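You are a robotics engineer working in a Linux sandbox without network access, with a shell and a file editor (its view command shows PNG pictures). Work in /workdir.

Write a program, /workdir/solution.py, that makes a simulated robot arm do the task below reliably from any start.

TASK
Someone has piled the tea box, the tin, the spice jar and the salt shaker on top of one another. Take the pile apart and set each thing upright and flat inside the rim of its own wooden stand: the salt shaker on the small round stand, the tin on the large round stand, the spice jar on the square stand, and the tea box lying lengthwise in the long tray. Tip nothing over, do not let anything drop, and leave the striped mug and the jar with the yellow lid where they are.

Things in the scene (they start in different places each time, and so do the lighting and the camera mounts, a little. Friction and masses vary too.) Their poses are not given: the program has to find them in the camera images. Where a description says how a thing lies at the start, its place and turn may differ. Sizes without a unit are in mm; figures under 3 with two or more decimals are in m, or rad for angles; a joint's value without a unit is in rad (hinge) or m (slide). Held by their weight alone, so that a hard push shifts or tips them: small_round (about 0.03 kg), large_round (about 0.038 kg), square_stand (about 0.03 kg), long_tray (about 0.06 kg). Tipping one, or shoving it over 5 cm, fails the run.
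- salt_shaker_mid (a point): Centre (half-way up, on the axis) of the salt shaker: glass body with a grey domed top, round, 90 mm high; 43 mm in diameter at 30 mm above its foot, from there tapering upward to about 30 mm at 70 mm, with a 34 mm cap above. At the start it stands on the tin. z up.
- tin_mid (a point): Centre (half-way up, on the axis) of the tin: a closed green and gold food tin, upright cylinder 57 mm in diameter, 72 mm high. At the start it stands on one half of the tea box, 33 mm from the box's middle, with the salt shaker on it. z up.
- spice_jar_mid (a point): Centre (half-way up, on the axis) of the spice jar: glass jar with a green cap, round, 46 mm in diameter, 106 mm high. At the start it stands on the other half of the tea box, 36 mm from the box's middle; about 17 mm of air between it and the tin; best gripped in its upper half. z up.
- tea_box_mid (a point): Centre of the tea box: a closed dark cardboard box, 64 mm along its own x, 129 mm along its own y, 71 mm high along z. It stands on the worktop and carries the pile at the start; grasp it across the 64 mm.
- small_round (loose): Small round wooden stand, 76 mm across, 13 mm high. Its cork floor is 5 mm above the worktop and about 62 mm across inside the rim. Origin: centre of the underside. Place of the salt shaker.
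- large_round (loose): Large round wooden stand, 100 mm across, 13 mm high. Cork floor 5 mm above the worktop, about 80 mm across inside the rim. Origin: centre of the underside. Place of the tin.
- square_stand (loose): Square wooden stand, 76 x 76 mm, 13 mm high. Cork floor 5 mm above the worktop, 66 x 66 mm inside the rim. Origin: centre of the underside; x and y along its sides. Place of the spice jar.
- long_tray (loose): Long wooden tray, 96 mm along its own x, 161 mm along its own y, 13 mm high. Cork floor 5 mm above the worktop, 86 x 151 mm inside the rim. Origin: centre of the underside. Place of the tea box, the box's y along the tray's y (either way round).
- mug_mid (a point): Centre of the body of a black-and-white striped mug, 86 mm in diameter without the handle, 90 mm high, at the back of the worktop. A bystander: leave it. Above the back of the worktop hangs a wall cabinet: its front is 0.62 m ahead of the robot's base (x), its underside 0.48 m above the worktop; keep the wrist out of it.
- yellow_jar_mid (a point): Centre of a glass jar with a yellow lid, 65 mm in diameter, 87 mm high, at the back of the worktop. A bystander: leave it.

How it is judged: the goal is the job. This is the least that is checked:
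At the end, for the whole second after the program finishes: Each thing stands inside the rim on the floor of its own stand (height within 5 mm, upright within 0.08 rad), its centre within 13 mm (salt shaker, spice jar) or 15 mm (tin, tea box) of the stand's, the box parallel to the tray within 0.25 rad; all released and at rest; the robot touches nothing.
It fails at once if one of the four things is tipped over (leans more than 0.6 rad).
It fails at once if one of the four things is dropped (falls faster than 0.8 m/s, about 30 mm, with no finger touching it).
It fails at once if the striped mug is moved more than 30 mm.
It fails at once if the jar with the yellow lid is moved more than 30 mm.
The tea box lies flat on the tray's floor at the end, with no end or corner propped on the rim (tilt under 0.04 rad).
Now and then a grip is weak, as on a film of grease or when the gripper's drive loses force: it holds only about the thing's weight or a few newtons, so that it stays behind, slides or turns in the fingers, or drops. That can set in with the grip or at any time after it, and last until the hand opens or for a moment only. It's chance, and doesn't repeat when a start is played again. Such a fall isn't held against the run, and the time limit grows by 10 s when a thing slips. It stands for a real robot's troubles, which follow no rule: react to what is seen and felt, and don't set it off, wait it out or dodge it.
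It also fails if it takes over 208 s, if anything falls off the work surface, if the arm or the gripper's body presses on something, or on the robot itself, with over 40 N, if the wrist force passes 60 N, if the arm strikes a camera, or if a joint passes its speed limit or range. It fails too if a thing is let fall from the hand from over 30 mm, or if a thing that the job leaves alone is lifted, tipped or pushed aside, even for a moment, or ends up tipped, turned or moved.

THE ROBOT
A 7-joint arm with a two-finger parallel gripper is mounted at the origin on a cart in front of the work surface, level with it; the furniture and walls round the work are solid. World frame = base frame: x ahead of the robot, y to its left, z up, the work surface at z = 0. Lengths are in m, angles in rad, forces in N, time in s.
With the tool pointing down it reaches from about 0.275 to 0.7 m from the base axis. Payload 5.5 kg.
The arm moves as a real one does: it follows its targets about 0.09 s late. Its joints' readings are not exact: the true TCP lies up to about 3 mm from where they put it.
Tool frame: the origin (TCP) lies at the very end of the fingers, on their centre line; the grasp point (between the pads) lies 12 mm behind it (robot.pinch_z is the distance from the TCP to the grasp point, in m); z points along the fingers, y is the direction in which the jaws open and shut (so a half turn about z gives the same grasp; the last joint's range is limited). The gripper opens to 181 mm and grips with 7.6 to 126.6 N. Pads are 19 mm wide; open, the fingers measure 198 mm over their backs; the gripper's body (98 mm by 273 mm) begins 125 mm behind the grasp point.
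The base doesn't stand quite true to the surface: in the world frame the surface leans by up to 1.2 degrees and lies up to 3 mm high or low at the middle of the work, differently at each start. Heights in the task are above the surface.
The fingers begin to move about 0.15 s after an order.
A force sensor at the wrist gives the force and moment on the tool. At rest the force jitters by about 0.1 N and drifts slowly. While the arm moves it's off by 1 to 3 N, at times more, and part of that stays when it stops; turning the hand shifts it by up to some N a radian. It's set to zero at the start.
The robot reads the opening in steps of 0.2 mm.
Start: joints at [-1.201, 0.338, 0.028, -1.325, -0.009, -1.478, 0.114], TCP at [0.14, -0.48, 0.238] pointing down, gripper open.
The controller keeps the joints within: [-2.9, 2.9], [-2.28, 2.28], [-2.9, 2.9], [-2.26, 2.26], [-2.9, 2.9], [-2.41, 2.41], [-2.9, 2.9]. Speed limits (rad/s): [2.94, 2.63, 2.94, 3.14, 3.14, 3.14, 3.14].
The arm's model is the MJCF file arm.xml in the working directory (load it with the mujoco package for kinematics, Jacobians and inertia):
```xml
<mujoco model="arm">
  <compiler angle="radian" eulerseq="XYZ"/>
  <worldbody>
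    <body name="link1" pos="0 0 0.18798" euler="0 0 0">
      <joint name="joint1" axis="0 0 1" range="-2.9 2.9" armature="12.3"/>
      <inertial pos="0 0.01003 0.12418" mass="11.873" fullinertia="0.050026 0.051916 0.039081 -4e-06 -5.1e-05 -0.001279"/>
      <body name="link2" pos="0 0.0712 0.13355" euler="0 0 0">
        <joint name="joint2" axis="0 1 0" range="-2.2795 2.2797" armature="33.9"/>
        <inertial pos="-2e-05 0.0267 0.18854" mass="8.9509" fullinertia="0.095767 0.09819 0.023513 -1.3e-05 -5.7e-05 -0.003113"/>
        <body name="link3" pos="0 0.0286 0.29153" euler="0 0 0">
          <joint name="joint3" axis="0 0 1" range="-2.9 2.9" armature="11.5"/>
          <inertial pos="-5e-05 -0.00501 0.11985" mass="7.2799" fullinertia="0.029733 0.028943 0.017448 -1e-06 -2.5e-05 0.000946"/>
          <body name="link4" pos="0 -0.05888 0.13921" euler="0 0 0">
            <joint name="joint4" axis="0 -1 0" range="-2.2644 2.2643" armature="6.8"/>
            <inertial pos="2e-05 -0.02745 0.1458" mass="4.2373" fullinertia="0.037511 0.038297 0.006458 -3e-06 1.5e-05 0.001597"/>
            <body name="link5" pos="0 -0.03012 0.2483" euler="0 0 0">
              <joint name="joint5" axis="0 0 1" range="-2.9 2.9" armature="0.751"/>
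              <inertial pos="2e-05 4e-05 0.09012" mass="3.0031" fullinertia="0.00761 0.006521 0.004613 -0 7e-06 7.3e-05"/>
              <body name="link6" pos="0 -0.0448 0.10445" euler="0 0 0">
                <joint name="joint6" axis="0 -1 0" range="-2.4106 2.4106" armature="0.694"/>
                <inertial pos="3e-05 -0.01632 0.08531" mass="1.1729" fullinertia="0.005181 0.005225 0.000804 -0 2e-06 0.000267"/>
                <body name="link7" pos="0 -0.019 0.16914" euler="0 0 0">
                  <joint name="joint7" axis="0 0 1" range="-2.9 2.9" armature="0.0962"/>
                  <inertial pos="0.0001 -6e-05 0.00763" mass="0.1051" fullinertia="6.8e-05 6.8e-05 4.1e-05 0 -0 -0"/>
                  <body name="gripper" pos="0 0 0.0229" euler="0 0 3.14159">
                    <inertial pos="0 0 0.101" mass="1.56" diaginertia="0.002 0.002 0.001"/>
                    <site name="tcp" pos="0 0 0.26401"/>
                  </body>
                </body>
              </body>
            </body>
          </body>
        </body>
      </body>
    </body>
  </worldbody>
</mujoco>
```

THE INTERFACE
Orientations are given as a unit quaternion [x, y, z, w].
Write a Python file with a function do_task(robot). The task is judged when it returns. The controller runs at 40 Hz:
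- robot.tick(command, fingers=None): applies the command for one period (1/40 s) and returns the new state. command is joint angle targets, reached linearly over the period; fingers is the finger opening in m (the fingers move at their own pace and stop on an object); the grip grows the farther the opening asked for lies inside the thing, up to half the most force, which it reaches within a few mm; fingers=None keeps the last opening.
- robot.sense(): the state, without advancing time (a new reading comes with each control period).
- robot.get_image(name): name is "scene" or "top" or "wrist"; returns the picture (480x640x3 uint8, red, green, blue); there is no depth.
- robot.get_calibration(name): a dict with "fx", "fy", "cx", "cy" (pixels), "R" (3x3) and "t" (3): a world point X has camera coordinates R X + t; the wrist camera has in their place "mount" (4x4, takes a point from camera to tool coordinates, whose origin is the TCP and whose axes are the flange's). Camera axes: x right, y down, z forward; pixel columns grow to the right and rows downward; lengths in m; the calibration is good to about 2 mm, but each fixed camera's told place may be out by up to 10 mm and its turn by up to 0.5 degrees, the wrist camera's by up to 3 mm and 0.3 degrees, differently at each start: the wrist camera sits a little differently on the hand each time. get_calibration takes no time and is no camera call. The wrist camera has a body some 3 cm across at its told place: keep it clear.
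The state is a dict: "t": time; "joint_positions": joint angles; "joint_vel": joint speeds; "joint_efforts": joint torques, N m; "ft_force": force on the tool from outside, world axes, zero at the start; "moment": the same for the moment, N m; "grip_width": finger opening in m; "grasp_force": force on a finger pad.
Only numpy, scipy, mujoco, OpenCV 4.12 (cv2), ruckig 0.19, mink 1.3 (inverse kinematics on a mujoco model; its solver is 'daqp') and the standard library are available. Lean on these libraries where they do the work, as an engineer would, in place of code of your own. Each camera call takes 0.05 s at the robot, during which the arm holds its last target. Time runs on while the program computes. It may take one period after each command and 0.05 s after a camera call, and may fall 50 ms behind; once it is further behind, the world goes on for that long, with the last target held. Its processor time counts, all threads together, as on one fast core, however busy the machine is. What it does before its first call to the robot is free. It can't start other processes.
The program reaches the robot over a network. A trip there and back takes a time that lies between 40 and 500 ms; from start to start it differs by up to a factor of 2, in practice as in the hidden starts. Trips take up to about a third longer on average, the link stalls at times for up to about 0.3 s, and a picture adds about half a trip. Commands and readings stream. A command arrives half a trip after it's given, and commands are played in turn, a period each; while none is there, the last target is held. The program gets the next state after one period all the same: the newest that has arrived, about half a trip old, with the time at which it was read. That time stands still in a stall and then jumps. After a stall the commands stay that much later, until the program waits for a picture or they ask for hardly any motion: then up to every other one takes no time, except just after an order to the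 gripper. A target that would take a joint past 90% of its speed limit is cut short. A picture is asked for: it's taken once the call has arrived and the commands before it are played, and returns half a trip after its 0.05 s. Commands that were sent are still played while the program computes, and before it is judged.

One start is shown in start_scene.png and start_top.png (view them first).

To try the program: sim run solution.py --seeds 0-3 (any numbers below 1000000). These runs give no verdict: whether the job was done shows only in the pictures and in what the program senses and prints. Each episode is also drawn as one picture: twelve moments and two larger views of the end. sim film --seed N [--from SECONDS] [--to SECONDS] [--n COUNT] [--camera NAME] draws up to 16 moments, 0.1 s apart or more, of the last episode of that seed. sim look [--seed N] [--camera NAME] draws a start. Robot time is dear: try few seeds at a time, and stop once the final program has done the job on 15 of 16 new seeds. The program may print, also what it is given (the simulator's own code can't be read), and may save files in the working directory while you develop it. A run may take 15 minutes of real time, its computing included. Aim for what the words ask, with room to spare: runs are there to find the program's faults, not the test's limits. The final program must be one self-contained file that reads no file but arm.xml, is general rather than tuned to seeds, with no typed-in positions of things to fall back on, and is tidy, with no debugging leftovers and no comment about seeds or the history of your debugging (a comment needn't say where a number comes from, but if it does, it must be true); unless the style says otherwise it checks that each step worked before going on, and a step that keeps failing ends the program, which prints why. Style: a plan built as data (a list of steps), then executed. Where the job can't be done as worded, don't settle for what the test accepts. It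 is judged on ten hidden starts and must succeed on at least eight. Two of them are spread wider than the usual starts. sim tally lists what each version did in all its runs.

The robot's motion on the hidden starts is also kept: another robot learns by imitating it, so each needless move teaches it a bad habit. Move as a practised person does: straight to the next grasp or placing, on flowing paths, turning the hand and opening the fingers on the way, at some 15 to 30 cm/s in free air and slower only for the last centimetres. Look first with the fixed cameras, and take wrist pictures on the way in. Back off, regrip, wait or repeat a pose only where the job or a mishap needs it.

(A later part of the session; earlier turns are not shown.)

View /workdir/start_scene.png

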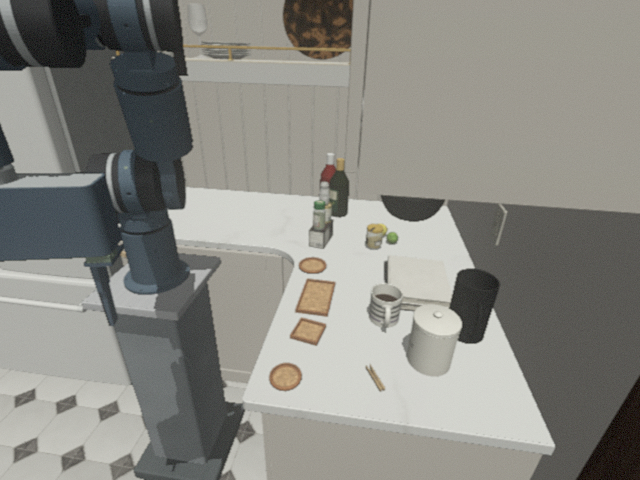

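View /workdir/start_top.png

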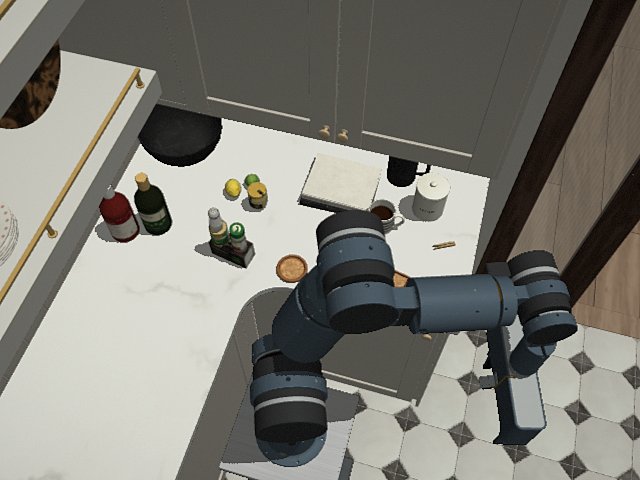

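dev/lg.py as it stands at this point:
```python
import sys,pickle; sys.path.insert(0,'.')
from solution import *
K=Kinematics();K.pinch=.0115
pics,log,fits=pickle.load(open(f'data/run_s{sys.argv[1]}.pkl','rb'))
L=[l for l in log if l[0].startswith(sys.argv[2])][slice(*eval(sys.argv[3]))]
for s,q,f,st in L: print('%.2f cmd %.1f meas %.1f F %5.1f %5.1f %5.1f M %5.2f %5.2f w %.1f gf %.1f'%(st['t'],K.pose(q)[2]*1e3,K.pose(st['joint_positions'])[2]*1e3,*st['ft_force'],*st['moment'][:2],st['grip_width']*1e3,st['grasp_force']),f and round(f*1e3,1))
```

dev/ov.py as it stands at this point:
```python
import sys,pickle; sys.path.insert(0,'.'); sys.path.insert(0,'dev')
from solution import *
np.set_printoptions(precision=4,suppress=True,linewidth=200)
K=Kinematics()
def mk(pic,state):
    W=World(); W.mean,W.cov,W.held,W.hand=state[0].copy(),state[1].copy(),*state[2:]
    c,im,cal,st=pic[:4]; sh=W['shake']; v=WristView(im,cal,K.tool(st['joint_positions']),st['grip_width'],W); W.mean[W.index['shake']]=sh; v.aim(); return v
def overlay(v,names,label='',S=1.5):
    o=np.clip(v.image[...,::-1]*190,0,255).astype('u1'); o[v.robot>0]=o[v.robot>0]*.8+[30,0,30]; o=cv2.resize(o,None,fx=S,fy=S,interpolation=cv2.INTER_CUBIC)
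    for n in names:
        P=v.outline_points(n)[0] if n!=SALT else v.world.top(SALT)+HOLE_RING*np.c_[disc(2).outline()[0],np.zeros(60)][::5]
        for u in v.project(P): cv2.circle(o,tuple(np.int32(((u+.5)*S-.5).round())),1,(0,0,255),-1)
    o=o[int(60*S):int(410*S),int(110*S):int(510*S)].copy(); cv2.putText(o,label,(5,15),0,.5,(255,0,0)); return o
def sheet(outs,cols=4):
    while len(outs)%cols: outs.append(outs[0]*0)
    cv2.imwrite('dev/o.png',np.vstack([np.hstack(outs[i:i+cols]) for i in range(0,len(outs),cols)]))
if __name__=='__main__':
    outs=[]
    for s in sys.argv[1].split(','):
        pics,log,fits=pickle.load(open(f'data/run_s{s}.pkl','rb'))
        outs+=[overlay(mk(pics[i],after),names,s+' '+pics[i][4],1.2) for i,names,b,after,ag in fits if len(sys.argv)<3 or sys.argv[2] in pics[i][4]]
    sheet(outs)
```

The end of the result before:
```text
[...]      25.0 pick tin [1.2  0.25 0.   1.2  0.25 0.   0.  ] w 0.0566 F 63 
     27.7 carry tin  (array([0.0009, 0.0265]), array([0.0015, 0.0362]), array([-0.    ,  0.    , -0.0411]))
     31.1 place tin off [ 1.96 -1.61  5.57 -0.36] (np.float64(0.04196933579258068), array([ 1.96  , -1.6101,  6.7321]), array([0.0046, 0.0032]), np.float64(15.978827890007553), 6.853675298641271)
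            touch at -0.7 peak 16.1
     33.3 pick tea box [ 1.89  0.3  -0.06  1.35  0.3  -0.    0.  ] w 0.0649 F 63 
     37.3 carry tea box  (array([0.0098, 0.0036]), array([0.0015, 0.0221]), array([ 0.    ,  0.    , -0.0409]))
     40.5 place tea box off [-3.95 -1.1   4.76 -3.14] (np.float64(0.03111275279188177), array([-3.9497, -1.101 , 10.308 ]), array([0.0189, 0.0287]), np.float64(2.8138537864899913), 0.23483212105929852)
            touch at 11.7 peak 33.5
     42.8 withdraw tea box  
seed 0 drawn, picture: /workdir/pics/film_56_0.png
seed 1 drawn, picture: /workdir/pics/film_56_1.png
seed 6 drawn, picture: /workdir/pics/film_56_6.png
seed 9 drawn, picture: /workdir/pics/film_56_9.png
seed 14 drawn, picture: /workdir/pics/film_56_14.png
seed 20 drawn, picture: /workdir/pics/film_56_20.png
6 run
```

```bash
cd /workdir; for s in 0 1 6 9 14 20; do cp data/run_s$s.pkl keep/b$s.pkl; done; python dev/lg.py 20 'place tea' '-16,None'; echo; python dev/lg.py 9 'place tea' '-50,-10,2'; echo;  python dev/lg.py 14 'place tea' '-60,-10,2'; echo; python dev/lg.py 6 'pick tea' '-3,None'; python dev/lg.py 6 'carry tea' '0,50,2';  python dev/ov.py 6,14,20,9 tea
```

View /workdir/dev/o.png

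```text
39.73 cmd 45.7 meas 74.2 F  -0.0  -1.2  -2.1 M -0.64  0.23 w 63.8 gf 63.1 None
39.76 cmd 44.6 meas 70.7 F   0.2  -1.0  -2.5 M -0.66  0.27 w 63.8 gf 63.1 None
39.78 cmd 43.5 meas 67.2 F  -1.1   0.7  -2.2 M -0.64  0.28 w 63.8 gf 63.1 None
39.78 cmd 42.5 meas 67.2 F  -1.1   0.7  -2.2 M -0.64  0.28 w 63.8 gf 63.1 None
39.78 cmd 41.5 meas 67.2 F  -1.1   0.7  -2.2 M -0.64  0.28 w 63.8 gf 63.1 None
39.89 cmd 40.6 meas 54.5 F   1.0  -0.2  -3.6 M -0.65  0.28 w 63.8 gf 63.1 None
39.92 cmd 39.8 meas 52.3 F   1.1  -1.2  -3.6 M -0.77  0.17 w 63.8 gf 63.1 None
39.93 cmd 39.0 meas 51.0 F   0.4  -0.2  -3.5 M -0.65  0.29 w 63.8 gf 63.1 None
39.93 cmd 38.3 meas 51.0 F   0.4  -0.2  -3.5 M -0.65  0.29 w 63.8 gf 63.1 None
39.94 cmd 37.7 meas 50.4 F   0.7   0.3  -2.8 M -0.62  0.23 w 63.8 gf 63.1 None
39.97 cmd 37.2 meas 48.7 F   0.8  -0.4  -3.2 M -0.68  0.19 w 63.8 gf 63.1 None
39.99 cmd 36.8 meas 47.6 F  -0.3  -0.6  -3.5 M -0.66  0.24 w 63.9 gf 31.0 None
40.02 cmd 36.5 meas 46.8 F  -0.9  -0.8  -3.6 M -0.65  0.31 w 64.1 gf 13.3 None
40.09 cmd 36.3 meas 45.3 F  -0.6  -0.5   2.2 M -0.31  0.41 w 64.1 gf 2.8 None
40.10 cmd 36.2 meas 45.1 F  -0.4  -0.6   3.6 M -0.25  0.42 w 64.1 gf 3.7 None
40.12 cmd 36.1 meas 44.5 F   0.1  -1.6  13.7 M  0.41  0.40 w 64.1 gf 10.4 None

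36.31 cmd 45.9 meas 68.9 F  -1.0   0.8  -2.6 M -0.32  0.11 w 63.8 gf 63.2 None
36.37 cmd 43.9 meas 61.0 F  -0.9  -0.5  -3.2 M -0.34  0.21 w 63.8 gf 63.2 None
36.43 cmd 42.0 meas 54.3 F  -0.5  -0.8  -2.8 M -0.33  0.18 w 63.8 gf 63.2 None
36.45 cmd 40.5 meas 53.0 F  -1.1  -1.1  -3.1 M -0.33  0.15 w 63.8 gf 63.2 None
36.45 cmd 39.2 meas 53.0 F  -1.1  -1.1  -3.1 M -0.33  0.15 w 63.8 gf 63.2 None
36.45 cmd 38.4 meas 53.0 F  -1.1  -1.1  -3.1 M -0.33  0.15 w 63.8 gf 63.2 None
36.61 cmd 38.0 meas 45.3 F  -0.6   0.1  -3.1 M -0.30  0.11 w 64.1 gf 7.0 None
36.68 cmd 37.8 meas 43.7 F  -0.8  -0.0  -3.2 M -0.30  0.16 w 64.1 gf 6.8 None
36.73 cmd 37.7 meas 43.6 F  -0.8   0.1  -2.1 M -0.30  0.15 w 64.1 gf 6.8 None
36.75 cmd 37.7 meas 43.6 F  -0.8  -0.0  -2.2 M -0.31  0.18 w 64.1 gf 6.8 None
36.81 cmd 37.7 meas 43.5 F  -0.2   0.3  -1.8 M -0.30  0.10 w 64.1 gf 6.8 None
36.86 cmd 37.7 meas 42.5 F  -0.0   0.1  -1.8 M -0.30  0.09 w 64.1 gf 6.8 None
36.93 cmd 37.7 meas 40.4 F   2.9  -0.9  21.5 M  0.37 -0.45 w 64.2 gf 14.5 None
36.98 cmd 37.7 meas 39.7 F  -0.1  -2.9  39.1 M  0.71  0.70 w 64.4 gf 25.1 None
37.04 cmd 37.7 meas 39.4 F  -1.6  -3.6  41.9 M  0.62  1.08 w 64.6 gf 26.3 None
37.07 cmd 37.7 meas 39.4 F  -1.9  -3.6  41.2 M  0.58  1.15 w 64.6 gf 25.6 None
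37.12 cmd 37.7 meas 39.4 F  -2.3  -3.5  41.0 M  0.59  1.29 w 64.6 gf 25.4 None
37.18 cmd 37.7 meas 39.4 F  -2.5  -3.5  41.1 M  0.60  1.33 w 64.6 gf 25.3 None
37.24 cmd 37.7 meas 39.4 F  -2.6  -3.5  41.1 M  0.60  1.34 w 64.6 gf 25.3 None
37.27 cmd 37.7 meas 39.4 F  -2.5  -3.5  41.1 M  0.61  1.33 w 64.6 gf 25.3 None

41.02 cmd 53.1 meas 87.5 F  -0.1   0.0  -0.6 M -0.67  0.14 w 64.7 gf 62.3 None
41.06 cmd 48.2 meas 84.6 F  -0.3   0.3  -1.3 M -0.66  0.12 w 64.7 gf 62.3 None
41.11 cmd 44.1 meas 79.3 F   0.0   0.4  -1.5 M -0.67  0.12 w 64.7 gf 62.3 None
41.15 cmd 40.8 meas 73.7 F  -0.2   0.5  -3.0 M -0.69  0.14 w 64.7 gf 62.3 None
41.20 cmd 38.0 meas 66.3 F   0.6   0.5  -3.9 M -0.73  0.17 w 64.7 gf 62.3 None
41.27 cmd 35.7 meas 56.4 F   0.7   0.4  -5.1 M -0.73  0.18 w 64.7 gf 62.3 None
41.32 cmd 33.6 meas 50.0 F   0.2   0.8  -4.1 M -0.74  0.19 w 64.7 gf 62.3 None
41.37 cmd 31.7 meas 44.9 F   0.1   0.5  -4.4 M -0.76  0.19 w 64.7 gf 62.3 None
41.42 cmd 30.1 meas 41.3 F  -6.6  -1.4  30.8 M  1.40  0.82 w 63.9 gf 62.9 None
41.45 cmd 28.8 meas 39.4 F  -1.5   1.4  -1.0 M -0.38  0.36 w 64.4 gf 0.3 None
41.48 cmd 27.9 meas 37.7 F  -1.1   1.0  -0.2 M -0.35  0.46 w 64.7 gf 0.6 None
41.57 cmd 27.4 meas 34.3 F  -1.1   0.2   1.0 M -0.38  0.37 w 64.9 gf 0.5 None
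41.61 cmd 27.2 meas 32.9 F  -1.0   0.4   1.3 M -0.38  0.37 w 64.9 gf 0.5 None
41.61 cmd 27.1 meas 32.9 F  -1.0   0.4   1.3 M -0.38  0.37 w 64.9 gf 0.5 None
41.66 cmd 27.1 meas 31.3 F  -0.6  -0.3   0.2 M -0.37  0.35 w 64.9 gf 0.4 None
41.73 cmd 27.1 meas 29.3 F  -0.7   0.3   0.7 M -0.38  0.29 w 64.9 gf 0.4 None
41.83 cmd 27.1 meas 27.6 F  -0.0   0.1  -0.1 M -0.46  0.17 w 64.9 gf 0.1 None
41.86 cmd 27.1 meas 27.3 F  -0.2  -0.1   0.2 M -0.47  0.16 w 64.9 gf 0.1 None
41.91 cmd 27.1 meas 27.1 F  -0.4   0.0   0.1 M -0.45  0.23 w 64.9 gf 0.2 None
41.96 cmd 27.1 meas 27.1 F  -0.5  -0.0   0.6 M -0.44  0.28 w 64.9 gf 0.3 None
42.01 cmd 27.1 meas 27.1 F  -0.6  -0.0   0.7 M -0.44  0.27 w 64.9 gf 0.3 None
42.07 cmd 27.1 meas 27.1 F  -0.6  -0.0   0.7 M -0.43  0.27 w 64.9 gf 0.3 None
42.10 cmd 27.1 meas 27.1 F  -0.6  -0.0   0.7 M -0.44  0.28 w 64.9 gf 0.3 None
42.15 cmd 27.1 meas 27.1 F  -0.5   0.0   0.6 M -0.44  0.27 w 64.9 gf 0.3 None
42.21 cmd 27.1 meas 27.1 F  -0.6  -0.1   0.6 M -0.44  0.28 w 64.9 gf 0.3 None

35.42 cmd 37.4 meas 38.3 F  -0.3  -0.3  -0.0 M -0.23  0.13 w 75.7 gf 0.0 None
35.46 cmd 37.4 meas 38.3 F   1.4  -1.0   1.7 M -0.32 -0.94 w 67.6 gf 3.0 None
35.48 cmd 37.4 meas 38.4 F  -1.3  -2.4  10.5 M -0.41  0.78 w 65.7 gf 62.4 None
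35.51 cmd 37.4 meas 38.4 F  -0.1  -1.9  12.6 M -0.11  0.29 w 65.7 gf 62.4 None
35.55 cmd 37.5 meas 38.4 F   0.2  -2.6  13.7 M -0.29  0.18 w 65.7 gf 62.4 None
35.60 cmd 38.0 meas 38.4 F   0.3  -2.4  13.7 M -0.27  0.20 w 65.7 gf 62.4 None
35.66 cmd 39.3 meas 38.4 F   0.1  -2.4  13.7 M -0.26  0.19 w 65.7 gf 62.4 None
35.71 cmd 42.1 meas 38.4 F   0.2  -2.5  13.6 M -0.26  0.19 w 65.7 gf 62.4 None
35.76 cmd 46.6 meas 38.4 F   0.2  -2.4  13.7 M -0.26  0.20 w 65.7 gf 62.4 None
35.81 cmd 52.8 meas 38.4 F   0.1  -2.5  13.7 M -0.27  0.20 w 65.7 gf 62.4 None
35.84 cmd 60.5 meas 38.4 F   0.2  -2.5  13.7 M -0.25  0.19 w 65.7 gf 62.4 None
35.89 cmd 69.0 meas 38.4 F   0.1  -2.4  13.7 M -0.24  0.19 w 65.7 gf 62.4 None
35.97 cmd 77.9 meas 38.4 F   0.1  -2.5  13.7 M -0.26  0.20 w 65.7 gf 62.4 None
36.02 cmd 86.9 meas 38.4 F   0.8  -2.1  13.6 M -0.16  0.05 w 65.7 gf 62.4 None
36.05 cmd 95.9 meas 38.4 F   4.2   2.8  11.8 M  0.92 -0.98 w 65.7 gf 62.3 None
36.10 cmd 104.9 meas 38.6 F  -1.5   0.2  -3.8 M -0.37  0.17 w 65.7 gf 61.9 None
36.17 cmd 113.9 meas 43.1 F  -1.8  -1.4  -3.9 M -0.48  0.34 w 65.7 gf 61.9 None
36.22 cmd 122.9 meas 51.0 F  -1.0  -0.9  -1.6 M -0.36  0.20 w 65.7 gf 61.9 None
36.27 cmd 131.9 meas 60.7 F   0.9  -1.1  -1.4 M -0.27  0.10 w 65.7 gf 61.9 None
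36.32 cmd 140.9 meas 70.8 F  -1.2  -0.6  -2.4 M -0.29  0.09 w 65.7 gf 61.9 None
36.37 cmd 149.9 meas 80.7 F   0.7   0.3  -2.4 M -0.28  0.08 w 65.7 gf 61.9 None
36.40 cmd 158.7 meas 86.9 F  -0.6  -0.5  -3.2 M -0.29  0.08 w 65.7 gf 61.9 None
36.40 cmd 167.0 meas 86.9 F  -0.6  -0.5  -3.2 M -0.29  0.08 w 65.7 gf 61.9 None
36.40 cmd 174.1 meas 86.9 F  -0.6  -0.5  -3.2 M -0.29  0.08 w 65.7 gf 61.9 None
36.40 cmd 179.6 meas 86.9 F  -0.6  -0.5  -3.2 M -0.29  0.08 w 65.7 gf 61.9 None
36.61 cmd 183.3 meas 124.2 F  -2.1  -0.4  -2.2 M -0.30  0.14 w 65.7 gf 61.9 None
36.66 cmd 185.4 meas 132.8 F  -1.9  -2.6   0.6 M -0.51  0.25 w 65.7 gf 61.9 None
36.72 cmd 186.3 meas 139.3 F  -0.8  -0.7   1.1 M -0.33  0.09 w 65.7 gf 61.9 None
```

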